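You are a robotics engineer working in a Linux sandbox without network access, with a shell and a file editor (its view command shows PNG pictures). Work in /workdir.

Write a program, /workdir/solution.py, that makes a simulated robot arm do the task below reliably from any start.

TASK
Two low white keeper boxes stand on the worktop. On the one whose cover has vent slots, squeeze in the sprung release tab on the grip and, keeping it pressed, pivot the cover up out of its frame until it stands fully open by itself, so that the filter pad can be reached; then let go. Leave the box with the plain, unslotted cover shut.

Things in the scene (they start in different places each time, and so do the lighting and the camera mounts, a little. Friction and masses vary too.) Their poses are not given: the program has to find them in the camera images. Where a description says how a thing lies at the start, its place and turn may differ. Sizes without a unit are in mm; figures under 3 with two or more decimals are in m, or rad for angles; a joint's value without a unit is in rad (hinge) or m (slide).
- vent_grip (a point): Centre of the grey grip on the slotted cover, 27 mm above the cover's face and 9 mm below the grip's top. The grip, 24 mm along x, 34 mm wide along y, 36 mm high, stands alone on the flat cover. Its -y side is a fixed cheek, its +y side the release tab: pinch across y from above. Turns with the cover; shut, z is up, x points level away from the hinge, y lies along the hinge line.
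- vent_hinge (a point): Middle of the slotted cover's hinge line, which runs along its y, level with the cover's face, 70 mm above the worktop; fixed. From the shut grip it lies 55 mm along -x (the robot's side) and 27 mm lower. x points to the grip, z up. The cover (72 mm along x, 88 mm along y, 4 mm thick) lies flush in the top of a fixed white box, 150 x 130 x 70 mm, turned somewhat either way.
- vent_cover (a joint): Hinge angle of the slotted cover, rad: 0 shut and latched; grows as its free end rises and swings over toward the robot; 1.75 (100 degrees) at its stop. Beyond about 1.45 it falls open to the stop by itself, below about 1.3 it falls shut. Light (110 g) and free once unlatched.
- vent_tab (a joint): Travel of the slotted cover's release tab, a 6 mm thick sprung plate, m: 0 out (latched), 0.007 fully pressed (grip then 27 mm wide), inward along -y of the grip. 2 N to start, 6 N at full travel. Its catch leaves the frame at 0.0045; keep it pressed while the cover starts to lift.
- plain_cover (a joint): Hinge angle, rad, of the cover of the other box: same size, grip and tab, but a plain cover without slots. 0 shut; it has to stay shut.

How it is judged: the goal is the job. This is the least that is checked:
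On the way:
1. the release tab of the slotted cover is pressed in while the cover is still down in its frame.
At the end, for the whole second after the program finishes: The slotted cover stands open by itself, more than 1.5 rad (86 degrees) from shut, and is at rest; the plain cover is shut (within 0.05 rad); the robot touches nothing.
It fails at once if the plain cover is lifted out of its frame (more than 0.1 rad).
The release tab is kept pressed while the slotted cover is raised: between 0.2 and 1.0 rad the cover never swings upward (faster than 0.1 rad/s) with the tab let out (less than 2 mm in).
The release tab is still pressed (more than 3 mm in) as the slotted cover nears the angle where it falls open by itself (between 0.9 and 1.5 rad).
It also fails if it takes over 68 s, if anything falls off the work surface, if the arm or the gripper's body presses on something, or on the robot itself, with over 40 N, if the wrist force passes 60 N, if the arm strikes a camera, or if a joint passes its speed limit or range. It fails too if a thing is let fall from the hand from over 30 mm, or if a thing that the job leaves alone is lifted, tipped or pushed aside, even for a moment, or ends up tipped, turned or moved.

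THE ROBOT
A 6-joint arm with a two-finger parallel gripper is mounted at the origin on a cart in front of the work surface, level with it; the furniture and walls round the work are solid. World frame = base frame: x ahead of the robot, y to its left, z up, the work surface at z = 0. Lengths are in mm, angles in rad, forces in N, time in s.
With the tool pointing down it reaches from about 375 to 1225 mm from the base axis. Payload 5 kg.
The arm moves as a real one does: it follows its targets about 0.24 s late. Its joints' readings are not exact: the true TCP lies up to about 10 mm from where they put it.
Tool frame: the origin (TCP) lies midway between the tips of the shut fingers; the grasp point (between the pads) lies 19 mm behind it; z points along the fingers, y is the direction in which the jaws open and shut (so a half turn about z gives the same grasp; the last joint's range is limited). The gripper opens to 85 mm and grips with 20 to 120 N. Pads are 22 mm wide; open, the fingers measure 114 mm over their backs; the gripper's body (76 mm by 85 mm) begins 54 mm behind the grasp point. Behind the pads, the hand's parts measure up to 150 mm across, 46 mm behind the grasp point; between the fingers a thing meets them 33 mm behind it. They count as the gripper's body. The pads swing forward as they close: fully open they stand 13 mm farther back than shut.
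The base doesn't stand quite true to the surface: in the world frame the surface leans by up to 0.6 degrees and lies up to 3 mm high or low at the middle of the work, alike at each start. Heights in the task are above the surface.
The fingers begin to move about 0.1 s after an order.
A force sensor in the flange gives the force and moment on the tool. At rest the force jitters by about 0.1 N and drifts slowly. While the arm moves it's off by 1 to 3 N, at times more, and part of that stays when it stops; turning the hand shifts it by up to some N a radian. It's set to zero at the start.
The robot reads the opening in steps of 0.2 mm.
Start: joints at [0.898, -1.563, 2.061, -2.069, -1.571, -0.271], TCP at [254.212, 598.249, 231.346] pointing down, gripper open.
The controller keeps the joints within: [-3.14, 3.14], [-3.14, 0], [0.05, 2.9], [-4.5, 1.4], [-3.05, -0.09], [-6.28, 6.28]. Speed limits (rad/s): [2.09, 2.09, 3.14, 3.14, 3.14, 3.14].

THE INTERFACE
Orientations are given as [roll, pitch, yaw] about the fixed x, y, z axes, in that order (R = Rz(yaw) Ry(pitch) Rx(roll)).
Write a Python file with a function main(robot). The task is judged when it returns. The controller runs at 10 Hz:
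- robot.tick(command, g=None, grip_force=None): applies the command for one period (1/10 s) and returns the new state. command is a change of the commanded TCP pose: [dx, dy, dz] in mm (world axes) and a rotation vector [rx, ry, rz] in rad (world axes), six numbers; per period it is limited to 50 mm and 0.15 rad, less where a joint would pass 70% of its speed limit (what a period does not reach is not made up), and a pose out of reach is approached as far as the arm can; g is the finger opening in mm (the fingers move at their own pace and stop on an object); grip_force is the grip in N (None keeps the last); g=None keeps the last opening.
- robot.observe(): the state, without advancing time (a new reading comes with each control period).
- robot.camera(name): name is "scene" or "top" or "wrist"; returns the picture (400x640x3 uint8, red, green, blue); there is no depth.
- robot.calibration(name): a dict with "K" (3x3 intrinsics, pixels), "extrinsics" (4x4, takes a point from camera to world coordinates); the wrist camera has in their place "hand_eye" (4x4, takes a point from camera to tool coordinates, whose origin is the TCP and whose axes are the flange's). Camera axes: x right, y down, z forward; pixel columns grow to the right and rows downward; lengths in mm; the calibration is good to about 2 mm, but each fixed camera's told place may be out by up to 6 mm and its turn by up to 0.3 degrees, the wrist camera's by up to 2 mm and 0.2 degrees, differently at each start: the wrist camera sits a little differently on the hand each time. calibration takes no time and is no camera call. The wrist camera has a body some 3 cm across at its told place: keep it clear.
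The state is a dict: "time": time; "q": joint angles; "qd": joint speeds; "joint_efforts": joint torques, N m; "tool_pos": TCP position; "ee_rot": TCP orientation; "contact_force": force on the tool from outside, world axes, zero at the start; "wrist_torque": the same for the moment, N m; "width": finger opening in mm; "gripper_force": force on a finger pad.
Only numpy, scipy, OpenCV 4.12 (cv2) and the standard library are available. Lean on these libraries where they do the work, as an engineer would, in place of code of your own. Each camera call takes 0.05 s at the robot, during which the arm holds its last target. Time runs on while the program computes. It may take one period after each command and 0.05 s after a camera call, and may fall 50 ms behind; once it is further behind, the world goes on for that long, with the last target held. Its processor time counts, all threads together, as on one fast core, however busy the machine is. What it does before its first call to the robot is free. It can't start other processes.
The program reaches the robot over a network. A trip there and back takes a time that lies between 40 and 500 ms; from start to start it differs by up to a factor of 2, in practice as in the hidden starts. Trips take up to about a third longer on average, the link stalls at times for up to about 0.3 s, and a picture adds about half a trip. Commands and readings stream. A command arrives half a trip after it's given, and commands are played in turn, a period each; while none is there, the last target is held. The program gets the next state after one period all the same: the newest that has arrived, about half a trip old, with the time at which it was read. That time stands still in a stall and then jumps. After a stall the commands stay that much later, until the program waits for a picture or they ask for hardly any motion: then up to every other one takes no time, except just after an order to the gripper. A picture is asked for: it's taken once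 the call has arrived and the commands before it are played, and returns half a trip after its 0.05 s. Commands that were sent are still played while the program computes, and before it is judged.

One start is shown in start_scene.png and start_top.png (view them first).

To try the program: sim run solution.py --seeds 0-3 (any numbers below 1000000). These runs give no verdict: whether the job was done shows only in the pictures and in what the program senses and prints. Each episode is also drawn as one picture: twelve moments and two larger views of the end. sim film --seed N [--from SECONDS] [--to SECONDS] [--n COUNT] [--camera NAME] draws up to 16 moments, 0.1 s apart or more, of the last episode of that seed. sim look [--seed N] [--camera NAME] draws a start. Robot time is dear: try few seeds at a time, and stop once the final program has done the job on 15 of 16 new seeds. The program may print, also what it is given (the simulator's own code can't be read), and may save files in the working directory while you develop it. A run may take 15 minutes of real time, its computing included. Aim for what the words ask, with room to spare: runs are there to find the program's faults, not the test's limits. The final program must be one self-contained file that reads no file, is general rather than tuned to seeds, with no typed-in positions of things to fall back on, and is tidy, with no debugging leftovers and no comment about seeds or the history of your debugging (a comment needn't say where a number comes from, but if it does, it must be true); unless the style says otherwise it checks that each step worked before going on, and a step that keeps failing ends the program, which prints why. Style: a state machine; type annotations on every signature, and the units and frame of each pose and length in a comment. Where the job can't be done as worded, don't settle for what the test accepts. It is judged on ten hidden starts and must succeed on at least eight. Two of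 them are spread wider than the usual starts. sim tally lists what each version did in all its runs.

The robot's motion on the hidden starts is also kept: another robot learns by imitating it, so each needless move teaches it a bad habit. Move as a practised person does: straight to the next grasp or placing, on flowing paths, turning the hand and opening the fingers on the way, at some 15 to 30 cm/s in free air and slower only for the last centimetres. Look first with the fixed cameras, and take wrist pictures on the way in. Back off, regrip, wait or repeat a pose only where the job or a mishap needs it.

View /workdir/start_scene.png

View /workdir/start_top.png

```bash
cd /workdir; ls -la; sim --help; sim run --help; sim look --help; sim film --help; nproc
```

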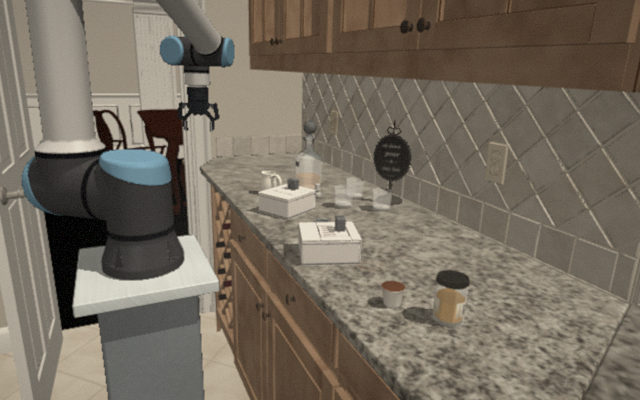

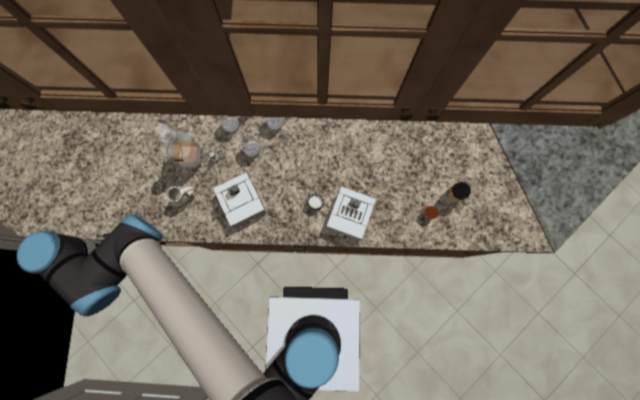

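```text
total 768
drwxr-xr-x  3 agent agent   4096 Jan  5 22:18 .
drwxr-xr-x 23 root  root    4096 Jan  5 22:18 ..
drwxr-xr-x  2 agent agent   4096 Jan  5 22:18 pics
-rw-r--r--  1 agent agent 427971 Jan  1  1970 start_scene.png
-rw-r--r--  1 agent agent 340805 Jan  1  1970 start_top.png
usage: sim [-h] {run,look,film,tally} ...

positional arguments:
  {run,look,film,tally}

options:
  -h, --help            show this help message and exit
usage: sim run [-h] [--seeds SEEDS] [--film] program

positional arguments:
  program

options:
  -h, --help     show this help message and exit
  --seeds SEEDS
  --film
usage: sim look [-h] [--seed SEED] [--camera CAMERA]

options:
  -h, --help       show this help message and exit
  --seed SEED
  --camera CAMERA
usage: sim film [-h] [--seed SEED] [--from START] [--to STOP] [--n N]
                [--camera CAMERA]

options:
  -h, --help       show this help message and exit
  --seed SEED
  --from START
  --to STOP
  --n N
  --camera CAMERA
4
```

```bash
cd /workdir; for s in 0 1 2 3 4 5 6 7; do sim look --seed $s --camera top; done; sim look --seed 0 --camera wrist; sim look --seed 1; ls -la pics; python3 -c "import matplotlib" ; python3 -V
```

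```text
picture: /workdir/pics/look_1.png
picture: /workdir/pics/look_2.png
picture: /workdir/pics/look_3.png
picture: /workdir/pics/look_4.png
picture: /workdir/pics/look_5.png
picture: /workdir/pics/look_6.png
picture: /workdir/pics/look_7.png
picture: /workdir/pics/look_8.png
picture: /workdir/pics/look_9.png
picture: /workdir/pics/look_10.png
total 3404
drwxr-xr-x 2 agent agent   4096 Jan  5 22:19 .
drwxr-xr-x 3 agent agent   4096 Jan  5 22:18 ..
-rw-r--r-- 1 agent agent 335449 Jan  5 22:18 look_1.png
-rw-r--r-- 1 agent agent 431963 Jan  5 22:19 look_10.png
-rw-r--r-- 1 agent agent 334868 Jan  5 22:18 look_2.png
-rw-r--r-- 1 agent agent 340872 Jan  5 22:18 look_3.png
-rw-r--r-- 1 agent agent 335893 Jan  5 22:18 look_4.png
-rw-r--r-- 1 agent agent 346098 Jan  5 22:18 look_5.png
-rw-r--r-- 1 agent agent 343475 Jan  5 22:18 look_6.png
-rw-r--r-- 1 agent agent 329460 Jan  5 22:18 look_7.png
-rw-r--r-- 1 agent agent 333928 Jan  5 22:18 look_8.png
-rw-r--r-- 1 agent agent 327240 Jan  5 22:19 look_9.png
Python 3.13.15
Traceback (most recent call last):
  File "<string>", line 1, in <module>
    import matplotlib
ModuleNotFoundError: No module named 'matplotlib'
```

```bash
cd /workdir; python3 -c "
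import cv2,numpy as np
im=[cv2.imread(f'pics/look_{i}.png') for i in range(1,11)]
print([i.shape for i in im])
cv2.imwrite('m.png',np.vstack([np.hstack(im[i:i+2]) for i in range(0,10,2)]))"
```

View /workdir/m.png

```text
[(400, 640, 3), (400, 640, 3), (400, 640, 3), (400, 640, 3), (400, 640, 3), (400, 640, 3), (400, 640, 3), (400, 640, 3), (400, 640, 3), (400, 640, 3)]
```

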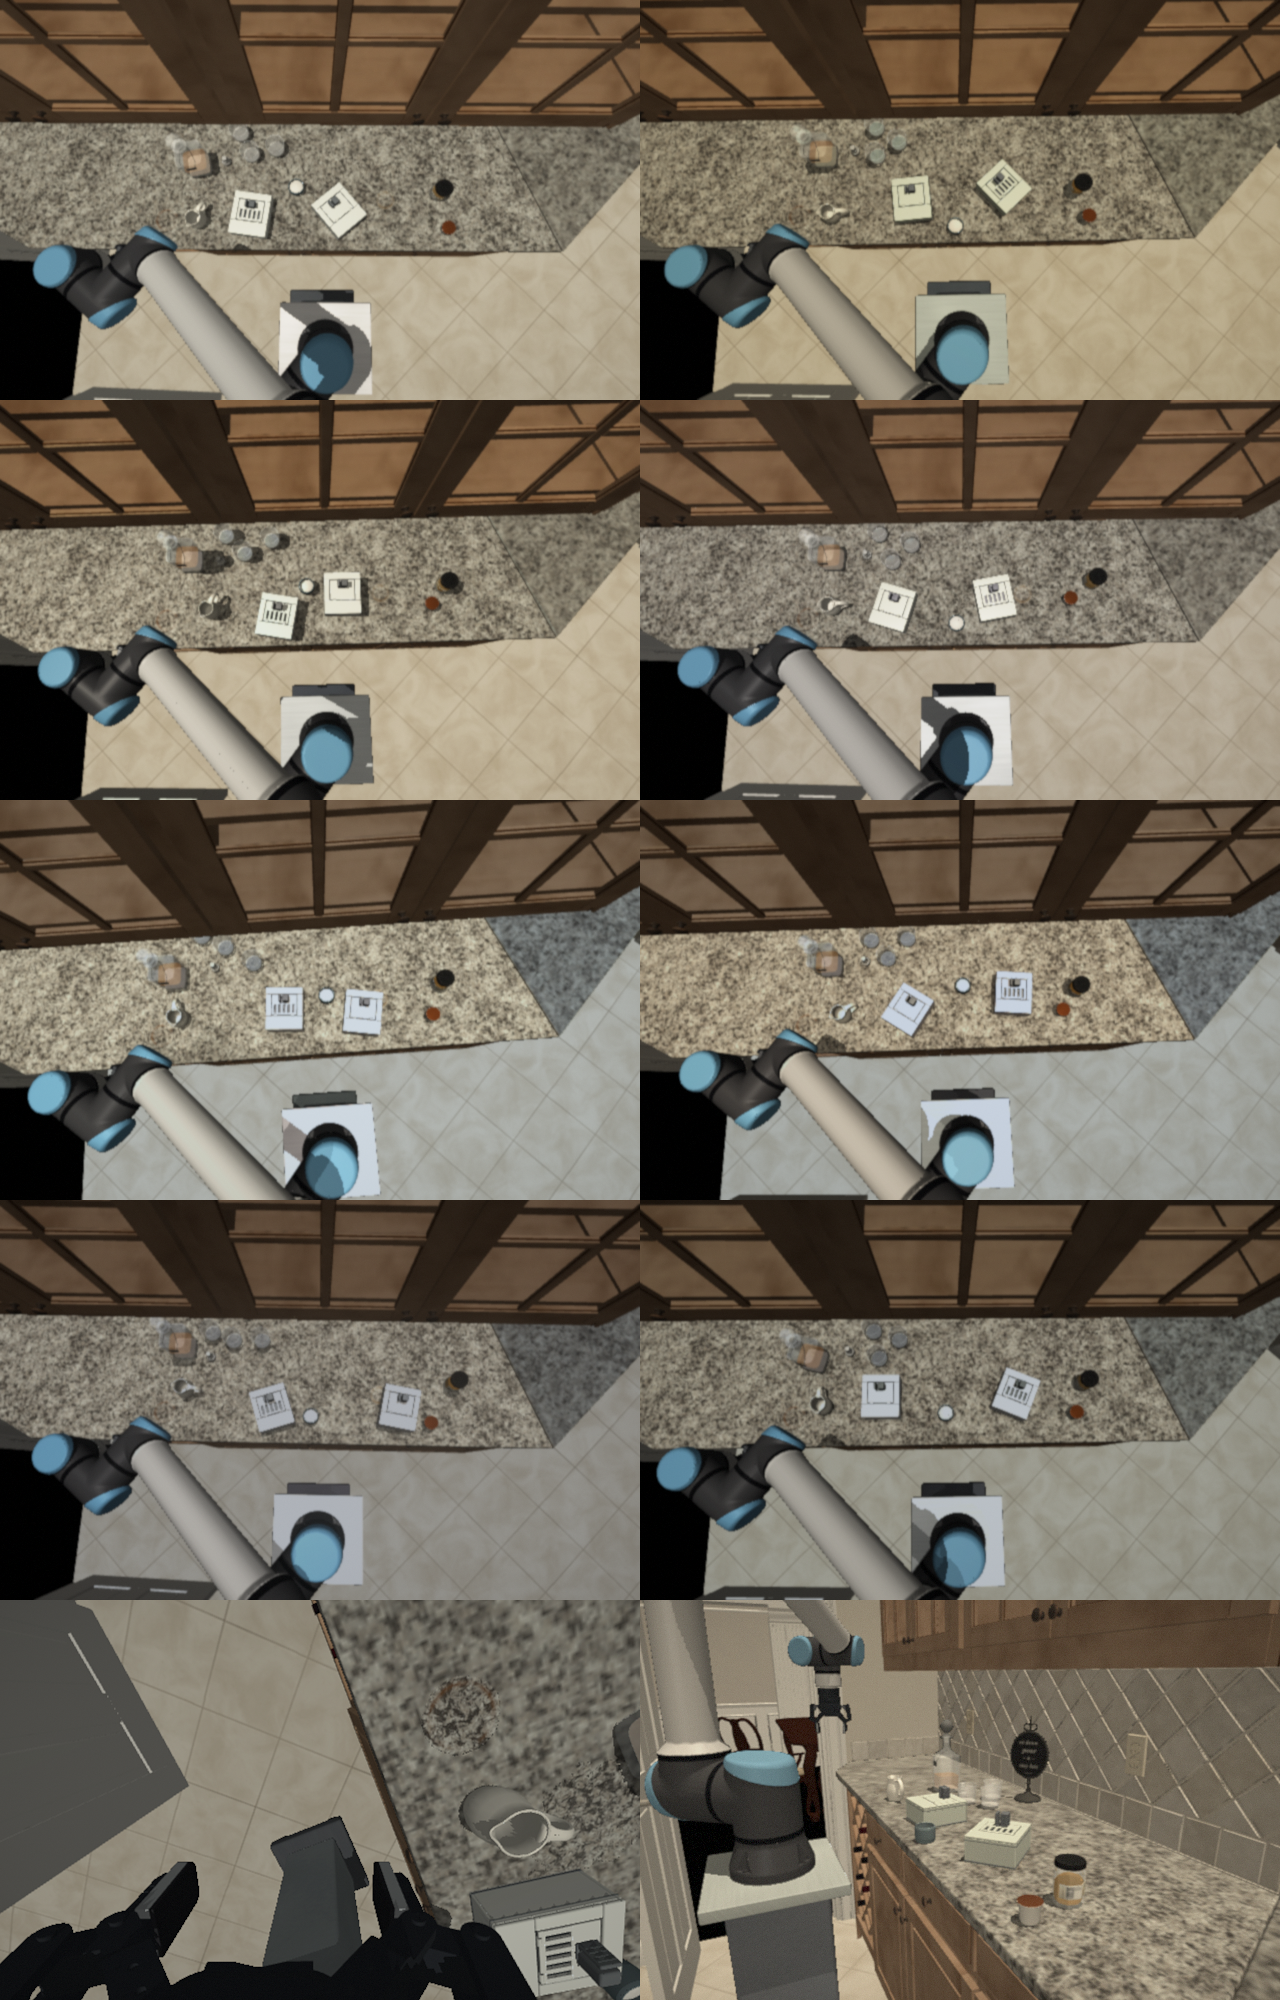

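```bash
cd /workdir; mkdir -p data; cat > probe.py <<'E'
import numpy as np, pickle, time
def main(robot):
    np.set_printoptions(precision=4,suppress=True,linewidth=150)
    d={'s':robot.observe()}
    for n in ('top','scene','wrist'):
        d[n]=robot.camera(n); d[n+'_c']=robot.calibration(n)
        print(n,robot.observe()['time'],{k:np.array(v) for k,v in d[n+'_c'].items()})
    print(d['s'])
    pickle.dump(d,open('/workdir/data/p_%d.pkl'%int(abs(np.array(d['top_c']['extrinsics'])[0,3])*1000),'wb'))
E
sim run probe.py --seeds 0-1; ls data
```

```text
seed 0: ran (2.68 s)
  peaks (forces smoothed over 0.04 s; joint_speed as a share of its limit): {'wrist_N': 0.03, 'joint_speed': 0.0}
  printed:
    top 0.325 {'K': array([[387.3469,   0.    , 317.5873],
           [  0.    , 387.3469, 199.0206],
           [  0.    ,   0.    ,   1.    ]]), 'extrinsics': array([[   0.0026,   -0.9798,    0.2   ,  236.7181],
           [  -1.    ,   -0.003 ,   -0.0017,   30.4148],
           [   0.0022,   -0.2   ,   -0.9798, 1407.0419],
           [   0.    ,    0.    ,    0.    ,    1.    ]])}
    scene 0.7833 {'K': array([[449.1177,   0.    , 321.0945],
           [  0.    , 449.1177, 195.1489],
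           [  0.    ,   0.    ,   1.    ]]), 'extrinsics': array([[    0.9059,    -0.132 ,     0.4024,   -32.2172],
           [   -0.4226,    -0.22  ,     0.8792, -1110.8413],
           [   -0.0276,    -0.9665,    -0.2551,   443.3987],
           [    0.    ,     0.    ,     0.    ,     1.    ]])}
    wrist 1.2417 {'K': array([[303.7376,   0.    , 322.8596],
           [  0.    , 303.7376, 200.0323],
           [  0.    ,   0.    ,   1.    ]]), 'hand_eye': array([[  -0.0004,   -0.9486,   -0.3165,   80.8039],
           [   1.    ,   -0.0003,   -0.0002,   20.3648],
           [   0.0001,   -0.3165,    0.9486, -141.8788],
           [   0.    ,    0.    ,    0.    ,    1.    ]])}
    {'time': 0.0, 'q': array([ 0.898 , -1.5633,  2.0612, -2.0688, -1.5708, -0.271 ]), 'qd': array([ 0.0006, -0.0005, -0.0015, -0.0007, -0.0013,  0.0001]), 'joint_efforts': array([  0.2131, -42.7079, -41.1178,  -4.0982,   0.0077,   0.0081]), 'tool_pos': array([254.2097, 598.2287, 231.3311]), 'ee_rot': array([ 3.1416, -0.0001,  1.169 ]), 'contact_force': array([0., 0., 0.]), 'wrist_torque': array([-0.0001, -0.0009,  0.0005]), 'gripper_force': 0.0, 'width': 85.34499999999998}
seed 1: ran (2.94 s)
  peaks (forces smoothed over 0.04 s; joint_speed as a share of its limit): {'wrist_N': 0.03, 'joint_speed': 0.0}
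  printed:
    top 0.375 {'K': array([[387.3469,   0.    , 317.5873],
           [  0.    , 387.3469, 199.0206],
           [  0.    ,   0.    ,   1.    ]]), 'extrinsics': array([[  -0.019 ,   -0.9842,    0.1759,  236.5106],
           [  -0.9998,    0.0182,   -0.0064,   19.7251],
           [   0.0031,   -0.176 ,   -0.9844, 1402.5551],
           [   0.    ,    0.    ,    0.    ,    1.    ]])}
    scene 0.925 {'K': array([[449.1177,   0.    , 321.0945],
           [  0.    , 449.1177, 195.1489],
           [  0.    ,   0.    ,   1.    ]]), 'extrinsics': array([[    0.9047,    -0.11  ,     0.4117,   -16.0558],
           [   -0.4261,    -0.2356,     0.8734, -1092.457 ],
           [    0.0009,    -0.9656,    -0.26  ,   446.13  ],
           [    0.    ,     0.    ,     0.    ,     1.    ]])}
    wrist 1.475 {'K': array([[303.7376,   0.    , 322.8596],
           [  0.    , 303.7376, 200.0323],
           [  0.    ,   0.    ,   1.    ]]), 'hand_eye': array([[  -0.0004,   -0.9486,   -0.3165,   80.8039],
           [   1.    ,   -0.0003,   -0.0002,   20.3633],
           [   0.0001,   -0.3165,    0.9486, -141.8765],
           [   0.    ,    0.    ,    0.    ,    1.    ]])}
    {'time': 0.0, 'q': array([ 0.898 , -1.5633,  2.0612, -2.0688, -1.5708, -0.271 ]), 'qd': array([-0.0003,  0.0002, -0.0013, -0.0002,  0.0014,  0.0013]), 'joint_efforts': array([  0.2174, -42.7344, -41.1078,  -4.0952,   0.03  ,   0.0188]), 'tool_pos': array([254.2104, 598.2528, 231.3395]), 'ee_rot': array([ 3.1416, -0.0001,  1.169 ]), 'contact_force': array([0., 0., 0.]), 'wrist_torque': array([0.0104, 0.0069, 0.0039]), 'gripper_force': 0.0, 'width': 85.34499999999998}
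2 run
p_236510.pkl
p_236718.pkl
```

```bash
cd /workdir; cat > kin.py <<'E'
import numpy as np
from scipy.spatial.transform import Rotation as R
from scipy.optimize import least_squares
np.set_printoptions(precision=2,suppress=True,linewidth=150)
def frames(q,P):
    d1,a2,a3,d4,d5,d6=P
    T=np.diag([-1.,-1,1,1]);o=[]
    for t,d,a,al in zip(q,[d1,0,0,d4,d5,d6],[0,a2,a3,0,0,0],[np.pi/2,0,0,np.pi/2,-np.pi/2,0]):
        c,s,ca,sa=np.cos(t),np.sin(t),np.cos(al),np.sin(al)
        T=T@np.array([[c,-s*ca,s*sa,a*c],[s,c*ca,-c*sa,a*s],[0,sa,ca,d],[0,0,0,1]]);o.append(T)
    return o
q0=np.array([0.898,-1.5633,2.0612,-2.0688,-1.5708,-0.271])
E=(180.7,-612.7,-571.55,174.15,119.85,116.55)
if __name__=='__main__':
  for P in (E,(127.3,-612,-572.3,163.9,115.7,92.2),(181,-613,-571,174,120,100)):
    print(frames(q0,P)[-1])
E
python3 kin.py
python3 -c "
import pickle,cv2,numpy as np
d=pickle.load(open('data/p_236718.pkl','rb'))
a=cv2.resize(d['top'][120:250,160:400],None,fx=5,fy=5,interpolation=cv2.INTER_CUBIC)
b=cv2.resize(d['wrist'][270:400,400:640],None,fx=5,fy=5,interpolation=cv2.INTER_CUBIC)
c=cv2.resize(d['scene'][110:280,200:440],None,fx=5,fy=5,interpolation=cv2.INTER_CUBIC)
cv2.imwrite('m.png',np.vstack([a,b,c])[...,::-1])
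def ray(n,u,v):
    c=d[n+'_c'];E=np.array(c['extrinsics']);return E[:3,3],E[:3,:3]@np.linalg.inv(c['K'])@[u,v,1]
o,r=ray('top',320,125)
for z in (400,450,500): print(o+r*(z-o[2])/r[2])
o,r=ray('top',320,252);print(o-r*o[2]/r[2])
o,r=ray('top',198,163);print(o-r*o[2]/r[2])
o,r=ray('scene',500,80)
for x in (600,650,700): print(o+r*(x-o[0])/r[0])
"
```

View /workdir/m.png

```text
[[  0.92  -0.39   0.   254.29]
 [ -0.39  -0.92   0.   598.59]
 [  0.    -0.    -1.   403.88]
 [  0.     0.     0.     1.  ]]
[[  0.92  -0.39   0.   260.13]
 [ -0.39  -0.92   0.   589.46]
 [  0.    -0.    -1.   373.77]
 [  0.     0.     0.     1.  ]]
[[  0.92  -0.39   0.   254.2 ]
 [ -0.39  -0.92   0.   598.23]
 [  0.    -0.    -1.   421.3 ]
 [  0.     0.     0.     1.  ]]
[650.85660601  22.57010856 400.        ]
[630.29447962  22.95960006 450.        ]
[609.73235324  23.34909156 500.        ]
[328.87991844  18.81359196   0.        ]
[661.34556385 479.9810616    0.        ]
[ 600.         -502.25992911  428.92369545]
[ 650.         -454.12920984  427.778916  ]
[ 700.         -405.99849057  426.63413656]
```

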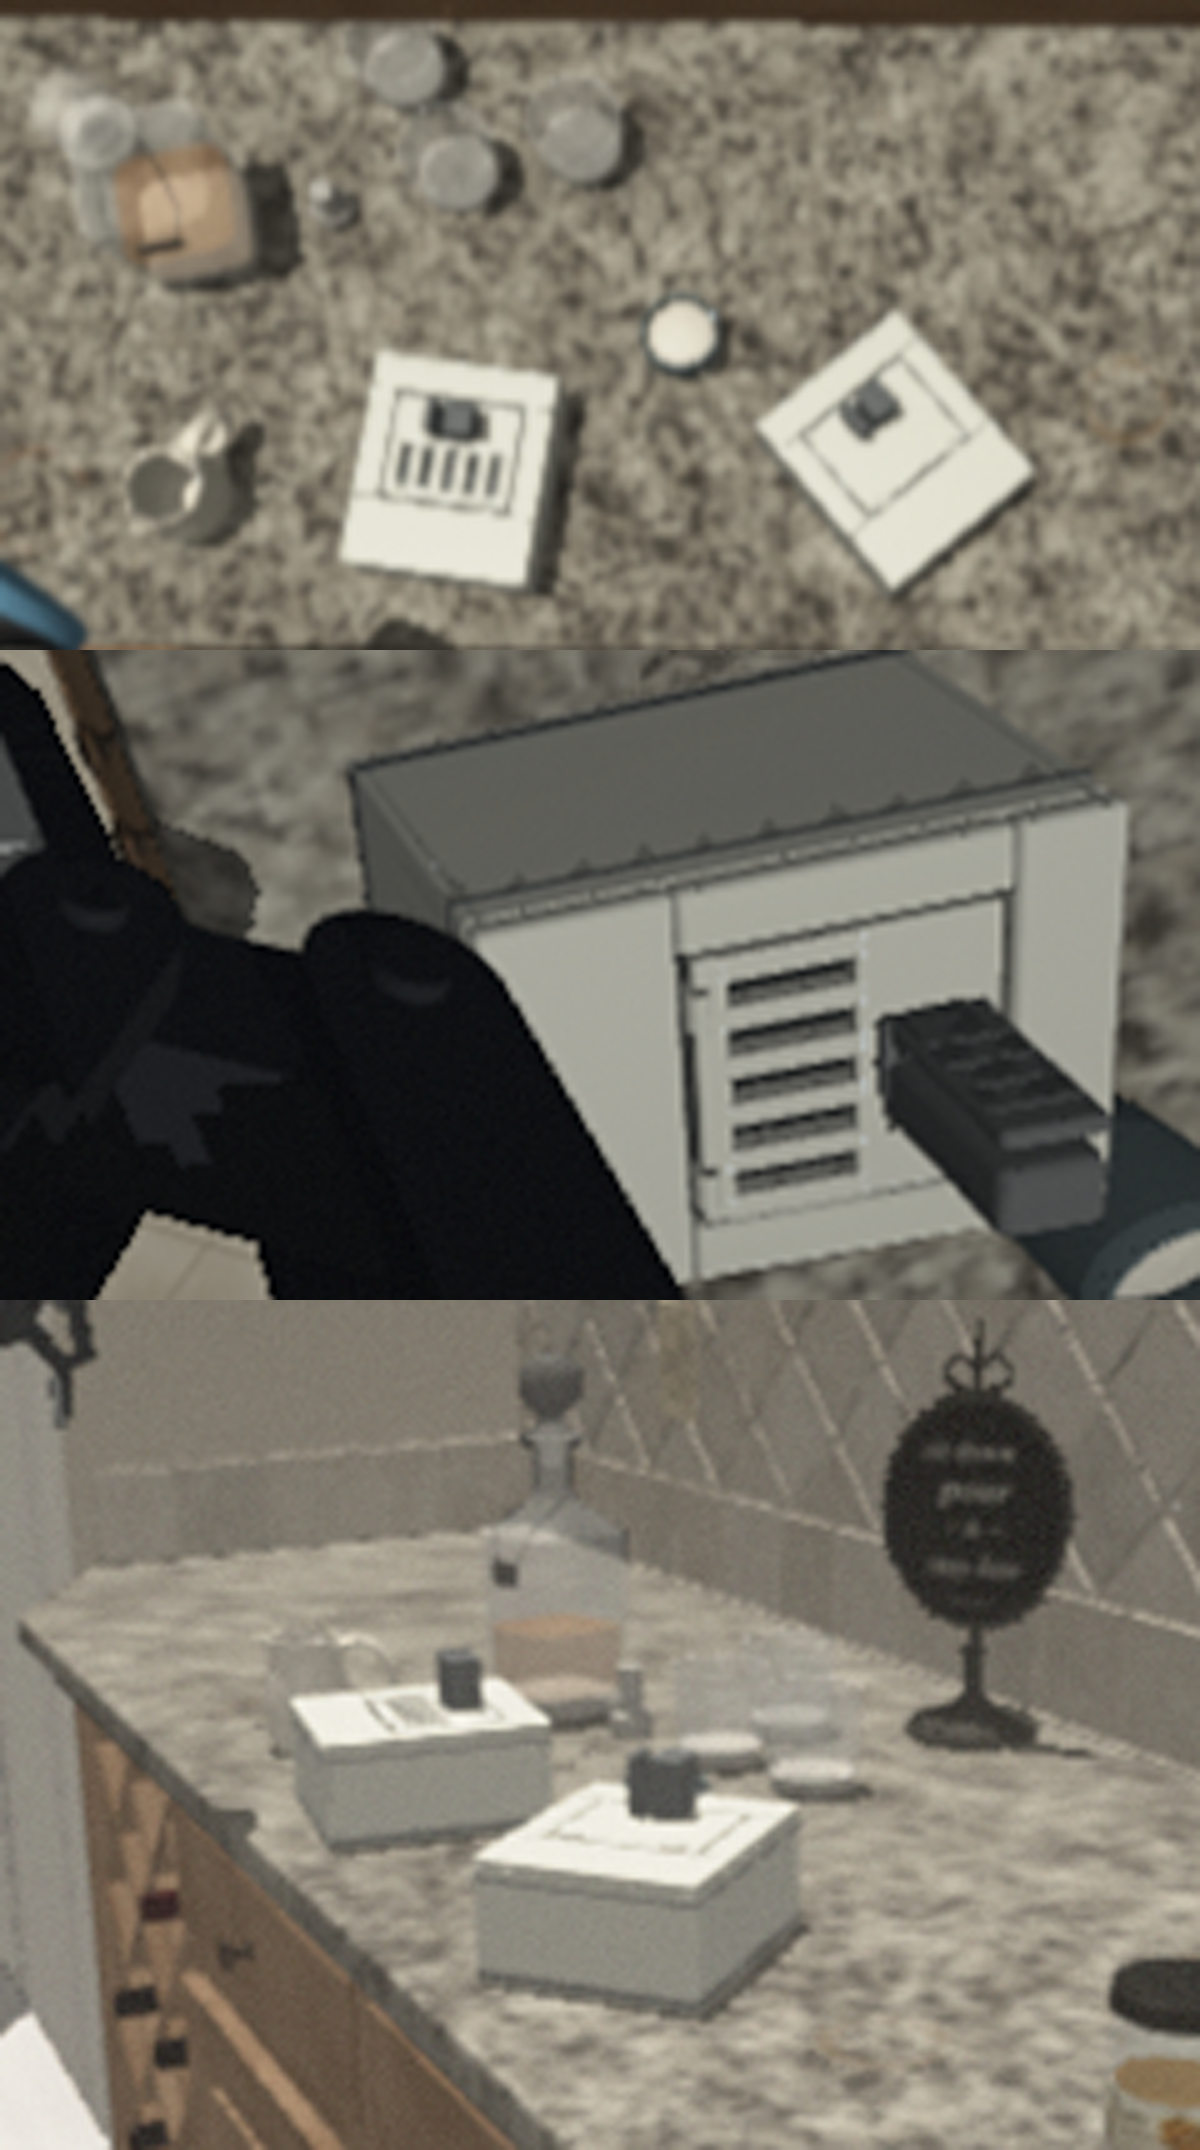

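```bash
cd /workdir; cat > reach.py <<'E'
from kin import *
P=(181,-613,-571,174,120,290)
F=R.from_euler('xyz',[np.pi,0,1.169]).as_matrix(); M=frames(q0,P)[-1][:3,:3].T@F
def ik(p,Rm,q):
    def f(q):
        T=frames(q,P)[-1];return np.r_[T[:3,3]-p,300*R.from_matrix(T[:3,:3]@M@Rm.T).as_rotvec()]
    r=least_squares(f,q);return r.x,r.cost
for hx,hy,yaw in[(420,0,0),(420,-100,.6),(420,200,-.5),(500,-150,-.6),(500,0,0),(500,250,.6)]:
  print('hinge',hx,hy,yaw)
  for th,leans in((0,(0,-15,-30,-45)),(1.7,(0,10,20,30,40,50))):
    q=np.array([-.3,-1.7,2.4,-2.2,-1.57,0]);Z=R.from_euler('z',yaw)
    for l in leans:
        Rm=(Z*R.from_euler('y',-np.radians(l))*R.from_euler('x',np.pi)).as_matrix()
        p=np.array([hx,hy,70])+(Z*R.from_euler('y',-th)).apply([55,0,27])+19*Rm[:,2]
        q,c=ik(p,Rm,q);fr=frames(q,P)
        pts=np.vstack([np.linspace(fr[i][:3,3],fr[i+1][:3,3],20) for i in(1,2,3)])
        d=np.hypot(np.maximum(640-pts[:,0],0),np.maximum(428-pts[:,2],0)).min()-55
        print('  cover',th,'lean',l,q,'ok' if c<1 else 'UNREACH','cupboard %.0f'%d,'wrist r %.0f'%np.hypot(*fr[4][:2,3]),'J4 r %.0f z %.0f'%(np.hypot(*fr[3][:2,3]),fr[3][2,3]))
E
python3 reach.py
```

```bash
cd /workdir; cat > probe2.py <<'E'
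import numpy as np, pickle, cv2
from scipy.spatial.transform import Rotation as R
def main(robot):
    s=robot.observe();p=np.array(s['tool_pos']);r=R.from_euler('xyz',s['ee_rot'])
    c=robot.calibration('top');E=np.array(c['extrinsics']);d=E[:3,:3]@np.linalg.inv(c['K'])@[251.5,203,1]
    g=E[:3,3]+d*(100-E[2,3])/d[2];print(g)
    out=[]
    for tgt,n in((g+[0,0,70],28),(g+[0,0,25],8)):
        r1=R.from_euler('xyz',[np.pi,0,-.15]);w=(r1*r.inv()).as_rotvec()
        u=np.linspace(0,1,n+1);u=u**3*(10-15*u+6*u*u)
        for k in np.diff(u): s=robot.tick(np.r_[(tgt-p)*k,w*k])
        p,r=tgt,r1
        for i in range(7):
            print(s['time'],(s['tool_pos']-p).round(2),s['contact_force'].round(1)); s=robot.tick(np.zeros(6))
        out.append((robot.camera('wrist'),robot.observe(),robot.calibration('wrist')))
    pickle.dump(out,open('/workdir/data/hover.pkl','wb'))
    cv2.imwrite('/workdir/m.png',cv2.resize(np.vstack([o[0] for o in out])[...,::-1],None,fx=2.2,fy=2.2,interpolation=cv2.INTER_CUBIC))
E
sim run probe2.py --seeds 0
```

View /workdir/m.png

```text
hinge 420 0 0
  cover 0 lean 0 [-0.38 -1.67  2.51 -2.4  -1.57 -0.38] ok cupboard 121 wrist r 475 J4 r 366 z 368
  cover 0 lean -15 [-0.32 -1.57  2.36 -2.11 -1.65 -0.31] ok cupboard 62 wrist r 545 J4 r 436 z 388
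  cover 0 lean -30 [-0.29 -1.45  2.23 -1.84 -1.71 -0.25] ok cupboard 43 wrist r 610 J4 r 511 z 390
  cover 0 lean -45 [-0.26 -1.32  2.1  -1.59 -1.76 -0.19] ok cupboard 25 wrist r 667 J4 r 584 z 372
  cover 1.7 lean 0 [-0.47 -1.93  2.62 -2.26 -1.57 -0.47] ok cupboard 201 wrist r 386 J4 r 284 z 392
  cover 1.7 lean 10 [-0.54 -2.03  2.71 -2.41 -1.48 -0.53] ok cupboard 249 wrist r 339 J4 r 245 z 370
  cover 1.7 lean 20 [-0.63 -2.12  2.81 -2.54 -1.37 -0.61] ok cupboard 295 wrist r 293 J4 r 212 z 342
  cover 1.7 lean 30 [-0.77 -2.24  2.9  -2.63 -1.22 -0.7 ] ok cupboard 341 wrist r 251 J4 r 187 z 310
  cover 1.7 lean 40 [-0.96 -2.49  2.99 -2.52 -1.01 -0.83] ok cupboard 384 wrist r 212 J4 r 174 z 277
  cover 1.7 lean 50 [-1.35 -3.41  2.96 -1.38 -0.73 -1.23] ok cupboard 425 wrist r 179 J4 r 190 z 264
hinge 420 -100 0.6
  cover 0 lean 0 [-0.53 -1.68  2.51 -2.4  -1.57 -1.13] ok cupboard 130 wrist r 470 J4 r 362 z 368
  cover 0 lean -15 [-0.39 -1.59  2.41 -2.25 -1.79 -0.98] ok cupboard 81 wrist r 524 J4 r 414 z 376
  cover 0 lean -30 [-0.29 -1.49  2.31 -2.05 -1.97 -0.82] ok cupboard 60 wrist r 577 J4 r 471 z 373
  cover 0 lean -45 [-0.22 -1.37  2.21 -1.81 -2.11 -0.65] ok cupboard 69 wrist r 625 J4 r 530 z 356
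  cover 1.7 lean 0 [-0.73 -1.87  2.58 -2.29 -1.57 -1.33] ok cupboard 196 wrist r 410 J4 r 305 z 392
  cover 1.7 lean 10 [-0.86 -1.93  2.63 -2.29 -1.4  -1.46] ok cupboard 235 wrist r 382 J4 r 281 z 386
  cover 1.7 lean 20 [-1.   -1.98  2.68 -2.26 -1.22 -1.61] ok cupboard 274 wrist r 359 J4 r 261 z 377
  cover 1.7 lean 30 [-1.14 -2.01  2.71 -2.17 -1.06 -1.77] ok cupboard 312 wrist r 342 J4 r 247 z 368
  cover 1.7 lean 40 [-1.27 -2.02  2.74 -2.04 -0.91 -1.96] ok cupboard 349 wrist r 330 J4 r 239 z 358
  cover 1.7 lean 50 [-1.39 -1.99  2.75 -1.88 -0.79 -2.17] ok cupboard 385 wrist r 323 J4 r 239 z 347
hinge 420 200 -0.5
  cover 0 lean 0 [-0.   -1.62  2.46 -2.41 -1.57  0.5 ] ok cupboard 127 wrist r 499 J4 r 389 z 368
  cover 0 lean -15 [-0.06 -1.57  2.36 -2.13 -1.46  0.42] ok cupboard 75 wrist r 548 J4 r 439 z 387
  cover 0 lean -30 [-0.11 -1.47  2.25 -1.86 -1.38  0.34] ok cupboard 55 wrist r 597 J4 r 497 z 388
  cover 0 lean -45 [-0.15 -1.35  2.15 -1.62 -1.32  0.26] ok cupboard 49 wrist r 642 J4 r 558 z 371
  cover 1.7 lean 0 [ 0.11 -1.78  2.53 -2.32 -1.57  0.61] ok cupboard 197 wrist r 446 J4 r 339 z 392
  cover 1.7 lean 10 [ 0.18 -1.79  2.59 -2.5  -1.68  0.67] ok cupboard 239 wrist r 423 J4 r 318 z 372
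  cover 1.7 lean 20 [ 0.26 -1.76  2.64 -2.7  -1.81  0.72] ok cupboard 280 wrist r 404 J4 r 304 z 345
  cover 1.7 lean 30 [ 0.34 -1.7   2.68 -2.93 -1.95  0.77] ok cupboard 321 wrist r 391 J4 r 295 z 313
  cover 1.7 lean 40 [ 0.43 -1.58  2.72 -3.18 -2.11  0.8 ] ok cupboard 360 wrist r 382 J4 r 291 z 275
  cover 1.7 lean 50 [ 0.51 -1.41  2.74 -3.47 -2.28  0.8 ] ok cupboard 397 wrist r 378 J4 r 292 z 231
hinge 500 -150 -0.6
  cover 0 lean 0 [-0.63 -1.5   2.33 -2.41 -1.57 -0.03] ok cupboard 57 wrist r 575 J4 r 462 z 368
  cover 0 lean -15 [-0.62 -1.42  2.19 -2.08 -1.58 -0.02] ok cupboard 23 wrist r 642 J4 r 532 z 390
  cover 0 lean -30 [-0.62 -1.31  2.05 -1.78 -1.58 -0.02] ok cupboard 14 wrist r 706 J4 r 606 z 392
  cover 0 lean -45 [-0.62 -1.19  1.91 -1.51 -1.59 -0.01] ok cupboard -0 wrist r 761 J4 r 678 z 373
  cover 1.7 lean 0 [-0.63 -1.69  2.46 -2.34 -1.57 -0.03] ok cupboard 117 wrist r 490 J4 r 380 z 392
  cover 1.7 lean 10 [-0.64 -1.73  2.55 -2.57 -1.56 -0.04] ok cupboard 156 wrist r 446 J4 r 340 z 367
  cover 1.7 lean 20 [-0.64 -1.73  2.64 -2.83 -1.56 -0.04] ok cupboard 195 wrist r 403 J4 r 305 z 335
  cover 1.7 lean 30 [-0.65 -1.69  2.73 -3.14 -1.55 -0.04] ok cupboard 234 wrist r 364 J4 r 277 z 296
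  cover 1.7 lean 40 [-0.65 -1.55  2.81 -3.52 -1.54 -0.04] ok cupboard 272 wrist r 330 J4 r 256 z 252
  cover 1.7 lean 50 [-0.66 -1.32  2.86 -3.99 -1.52 -0.04] ok cupboard 309 wrist r 301 J4 r 242 z 203
hinge 500 0 0
  cover 0 lean 0 [-0.32 -1.53  2.37 -2.41 -1.57 -0.32] ok cupboard 49 wrist r 555 J4 r 443 z 368
  cover 0 lean -15 [-0.28 -1.44  2.22 -2.1  -1.64 -0.27] ok cupboard 16 wrist r 625 J4 r 515 z 389
  cover 0 lean -30 [-0.25 -1.33  2.08 -1.81 -1.7  -0.22] ok cupboard 3 wrist r 690 J4 r 590 z 390
  cover 0 lean -45 [-0.24 -1.21  1.94 -1.53 -1.74 -0.17] ok cupboard -2 wrist r 747 J4 r 663 z 372
  cover 1.7 lean 0 [-0.38 -1.74  2.5  -2.33 -1.57 -0.38] ok cupboard 123 wrist r 466 J4 r 358 z 392
  cover 1.7 lean 10 [-0.43 -1.79  2.59 -2.53 -1.5  -0.42] ok cupboard 170 wrist r 419 J4 r 315 z 369
  cover 1.7 lean 20 [-0.48 -1.82  2.69 -2.75 -1.41 -0.46] ok cupboard 217 wrist r 373 J4 r 278 z 339
  cover 1.7 lean 30 [-0.55 -1.81  2.79 -3.01 -1.3  -0.49] ok cupboard 263 wrist r 331 J4 r 246 z 303
  cover 1.7 lean 40 [-0.64 -1.71  2.88 -3.34 -1.18 -0.52] ok cupboard 307 wrist r 292 J4 r 220 z 262
  cover 1.7 lean 50 [-0.74 -1.42  2.98 -3.85 -1.03 -0.53] ok cupboard 349 wrist r 259 J4 r 201 z 216
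hinge 500 250 0.6
  cover 0 lean 0 [ 0.19 -1.44  2.26 -2.4  -1.57 -0.41] ok cupboard 57 wrist r 614 J4 r 500 z 368
  cover 0 lean -15 [ 0.23 -1.36  2.12 -2.08 -1.66 -0.36] ok cupboard 23 wrist r 683 J4 r 571 z 388
  cover 0 lean -30 [ 0.26 -1.25  1.97 -1.79 -1.74 -0.29] ok cupboard 0 wrist r 748 J4 r 646 z 389
  cover 0 lean -45 [ 0.29 -1.13  1.83 -1.5  -1.79 -0.22] ok cupboard -31 wrist r 804 J4 r 719 z 371
  cover 1.7 lean 0 [ 0.12 -1.62  2.4  -2.35 -1.57 -0.48] ok cupboard 117 wrist r 525 J4 r 414 z 392
  cover 1.7 lean 10 [ 0.07 -1.67  2.5  -2.55 -1.48 -0.52] ok cupboard 156 wrist r 479 J4 r 371 z 370
  cover 1.7 lean 20 [ 0.01 -1.69  2.59 -2.77 -1.38 -0.56] ok cupboard 195 wrist r 434 J4 r 332 z 341
  cover 1.7 lean 30 [-0.06 -1.67  2.68 -3.02 -1.26 -0.59] ok cupboard 234 wrist r 392 J4 r 298 z 306
  cover 1.7 lean 40 [-0.13 -1.58  2.77 -3.31 -1.13 -0.6 ] ok cupboard 272 wrist r 354 J4 r 270 z 265
  cover 1.7 lean 50 [-0.21 -1.4   2.84 -3.7  -0.98 -0.59] ok cupboard 309 wrist r 321 J4 r 249 z 219
```

```text
seed 0: ran (7.32 s, 0.1 s of it while the program computed)
  peaks (forces smoothed over 0.04 s; joint_speed as a share of its limit): {'wrist_N': 0.47, 'joint_speed': 0.24}
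  printed:
    [488.83005969 255.18399091 100.        ]
    2.6667 [-11.56  17.51   3.11] [ 6.1 -6.4 -0.5]
    2.7667 [-6.96 10.56  1.87] [ 6.9 -5.7 -1. ]
    2.8667 [-3.84  5.83  1.01] [ 6.  -7.4 -0.1]
    2.9667 [-1.89  2.9   0.53] [ 6.6 -6.5  0.3]
    3.0667 [-0.87  1.37  0.26] [ 6.7 -6.5 -0.4]
    3.1667 [-0.37  0.62  0.13] [ 6.3 -6.9 -0.8]
    3.2667 [-0.18  0.28  0.05] [ 6.5 -6.8 -0.1]
    4.6167 [ 0.2   0.05 31.06] [ 5.7 -7.2  0.2]
    4.725 [ 0.19  0.05 21.81] [ 6.3 -6.9  0.1]
    4.825 [ 0.12  0.03 13.55] [ 6.3 -7.  -0.8]
    4.925 [ 0.   -0.01  7.24] [ 6.4 -6.7 -0.3]
    5.0167 [-0.04  0.    3.66] [ 6.1 -7.3 -0.5]
    5.125 [-0.03 -0.01  1.52] [ 5.5 -7.2 -0.4]
    5.225 [-0.02  0.02  0.68] [ 6.  -7.4  0.2]
seed 0 drawn, picture: /workdir/pics/film_3_0.png
1 run
```

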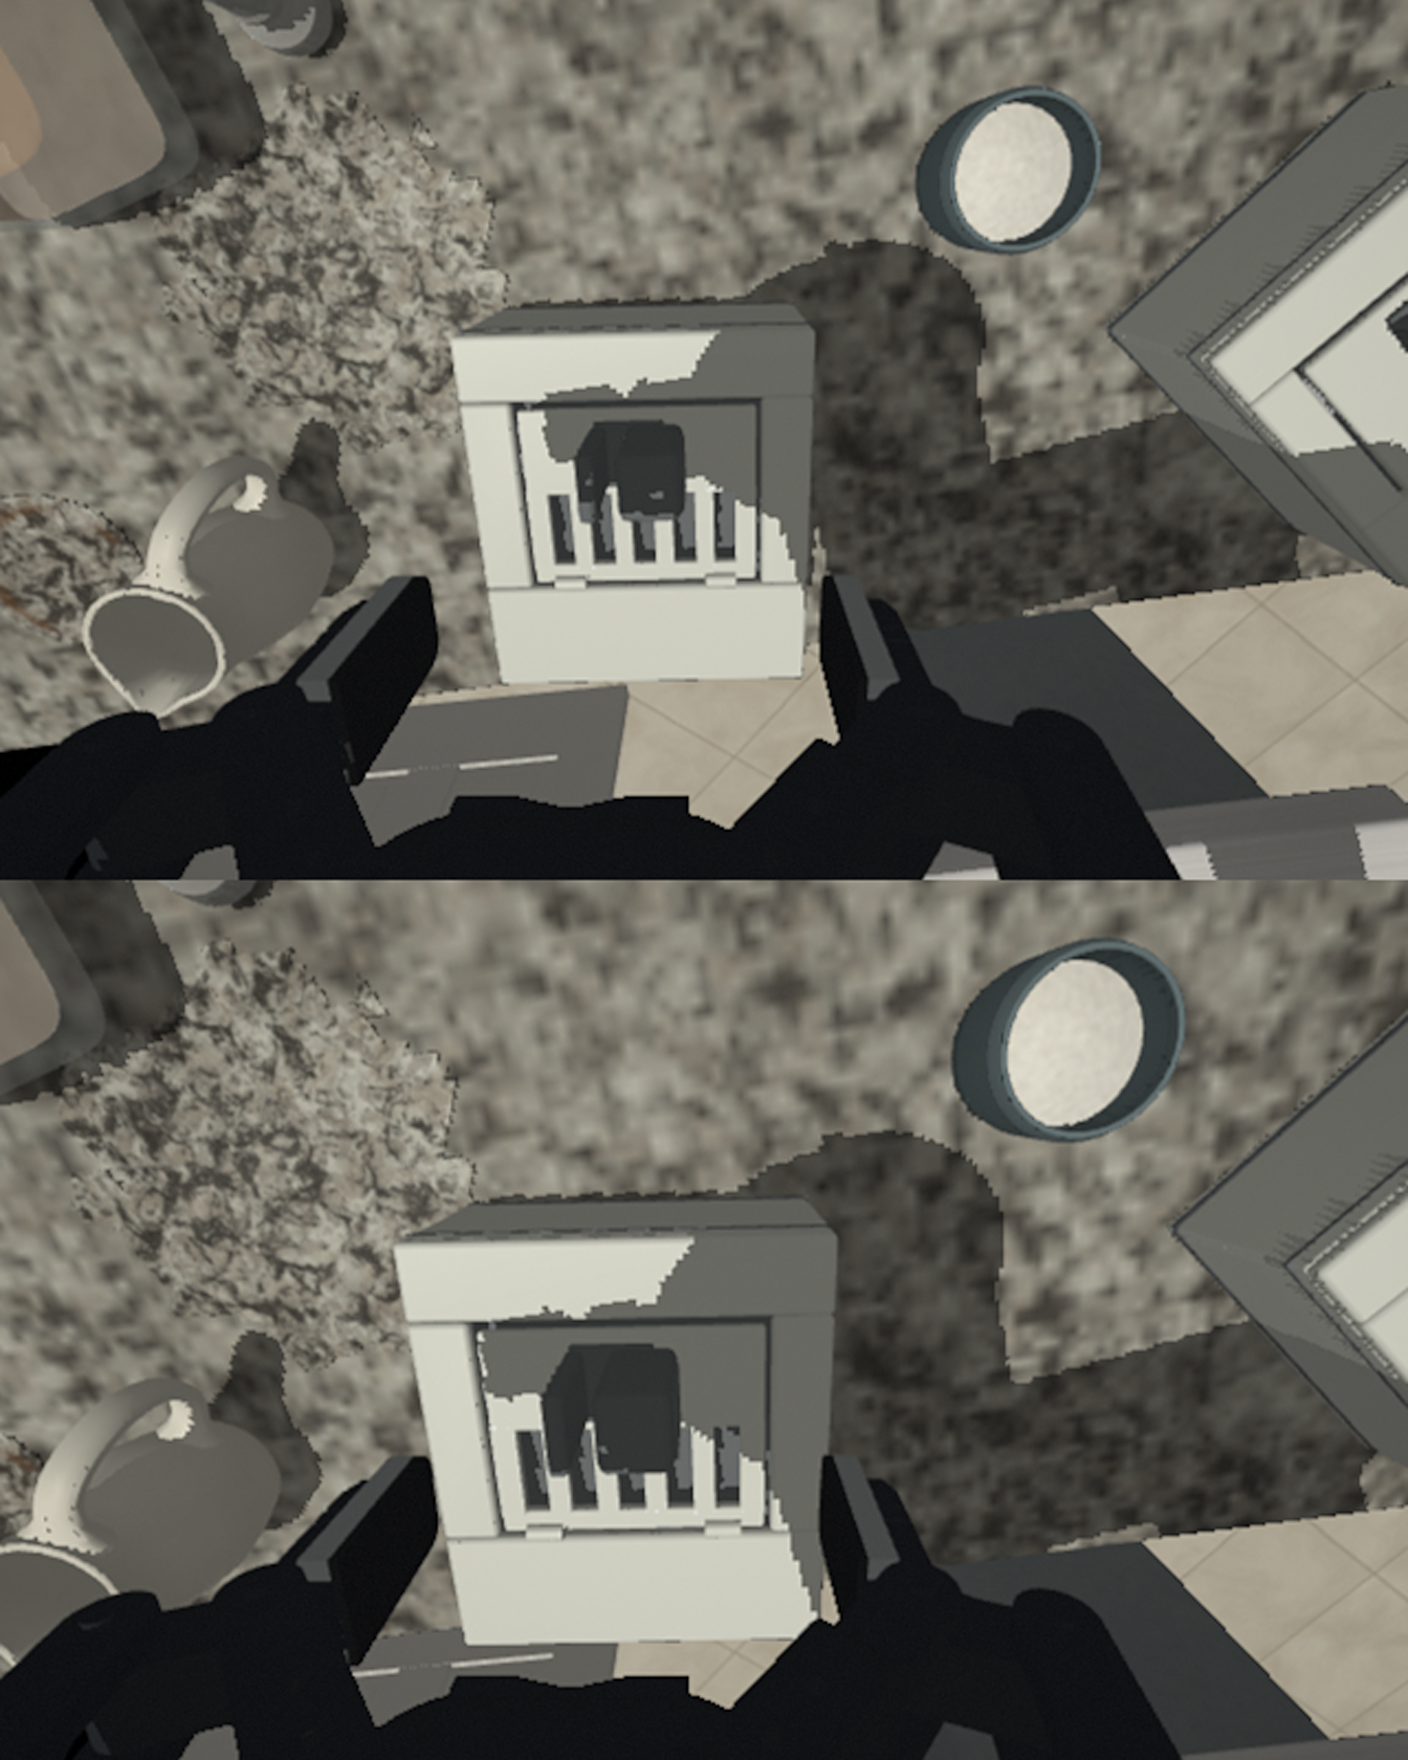

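```bash
cd /workdir; cat > rect.py <<'E'
import pickle,cv2
from kin import *
o=pickle.load(open('data/hover.pkl','rb'))
cs=[np.array([[451,337],[815,326],[802,677],[502,682]]),np.array([[394,1245-880],[836,1232-880],[817,1640-880],[467,1644-880]])]
out=[]
for (im,s,c),px in zip(o,cs):
    px=(px+.5)/2.2-.5
    T=np.eye(4);T[:3,:3]=R.from_euler('xyz',s['ee_rot']).as_matrix();T[:3,3]=s['tool_pos'];P=np.array(c['K'])@np.linalg.inv(T@c['hand_eye'])[:3]
    def pr(b,p):
        w=R.from_euler('z',b[3]).apply(p)+b[:3];h=np.c_[w,np.ones(len(w))]@P.T;return h[:,:2]/h[:,2:]
    C=np.array([[75,65,0],[75,-65,0],[-75,-65,0],[-75,65,0.]])
    r=least_squares(lambda b:(pr(b,C)-px).ravel(),[450,250,70,0]);print(r.x,r.x[3],r.fun)
    v,u=np.mgrid[:900,:800];p=np.c_[(90-v/5).ravel(),(80-u/5).ravel(),0*u.ravel()]
    m=pr(r.x,p).reshape(900,800,2).astype('f');w=cv2.remap(im,m,None,cv2.INTER_CUBIC)
    g=w.mean(2)
    from scipy.signal import find_peaks
    for y in(55,38,10,-10,-38,-55): print('y',y,90-find_peaks(-np.log(g[:,(80-y)*5-8:(80-y)*5+8].mean(1)),prominence=.1)[0]/5)
    for x in(45,25,0,-10): print('x',x,80-find_peaks(-np.log(g[(90-x)*5-8:(90-x)*5+8].mean(0)),prominence=.1)[0]/5)
    w[::50,::5]=w[::5,::50]=(255,0,0);out.append(w)
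cv2.imwrite('m.png',np.hstack(out)[...,::-1])
E
python3 rect.py
```

View /workdir/m.png

```text
[457.32 266.48  71.72  -0.13] -0.1289277577330903 [ 0.29 -0.88 -0.87  0.6   0.77  0.08 -0.08  0.25]
y 55 [ 87.8  82.4  76.6  49.4 -29. ]
y 38 [ 84.8  48.  -27.2 -75.6]
y 10 [ 85.2  77.2  48.2  40.6  18.  -27.  -83.4]
y -10 [ 85.   55.4  48.6  38.4   4.4   1.6 -27.2 -75.6]
y -38 [ 84.4  76.8  48.6 -27. ]
y -55 [ 76.6 -29.  -75.4]
x 45 [ 66.8  45.6  33.6 -45.2 -66.6]
x 25 [ 70.2  46.2  28.4  23.8  13.4 -16.2 -45.2]
x 0 [ 46.   31.8  18.4   3.2 -13.  -28.8 -35.4 -45.2]
x -10 [ 67.   45.8  32.6  19.6  13.2   3.  -12.8 -19.4 -28.6 -35.2 -45.2 -57.6 -66.6 -70.8]
[456.56 266.79  71.7   -0.13] -0.12774104306332848 [ 0.54 -0.78 -0.86  0.68  1.12 -0.47 -0.72  0.6 ]
y 55 [ 84.   77.8  50.  -28.6 -76. ]
y 38 [ 86.4  49.4 -26.6 -76.2]
y 10 [ 87.   77.8  49.4  17.6   7.    2.2 -26.6 -76. ]
y -10 [ 86.6  78.   53.8  48.8  38.8  -3.2 -26.8 -75. ]
y -38 [ 89.2  86.2  77.6  48.8 -26.6]
y -55 [ 77.6 -79.4]
x 45 [ 73.4  45.4 -45.6 -72.6]
x 25 [ 66.8  45.8  36.8  13.4 -14.  -45.6 -67.2 -68.4]
x 0 [ 67.   45.8  30.8  26.   19.8  12.6   9.8 -13.8 -29.  -35.6 -45.  -66.2 -77.6]
x -10 [ 67.4  45.8  31.6  16.2  12.6   3.2  -3.6 -13.  -20.  -29.  -35.4 -45.6 -64.6 -69.4]
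```

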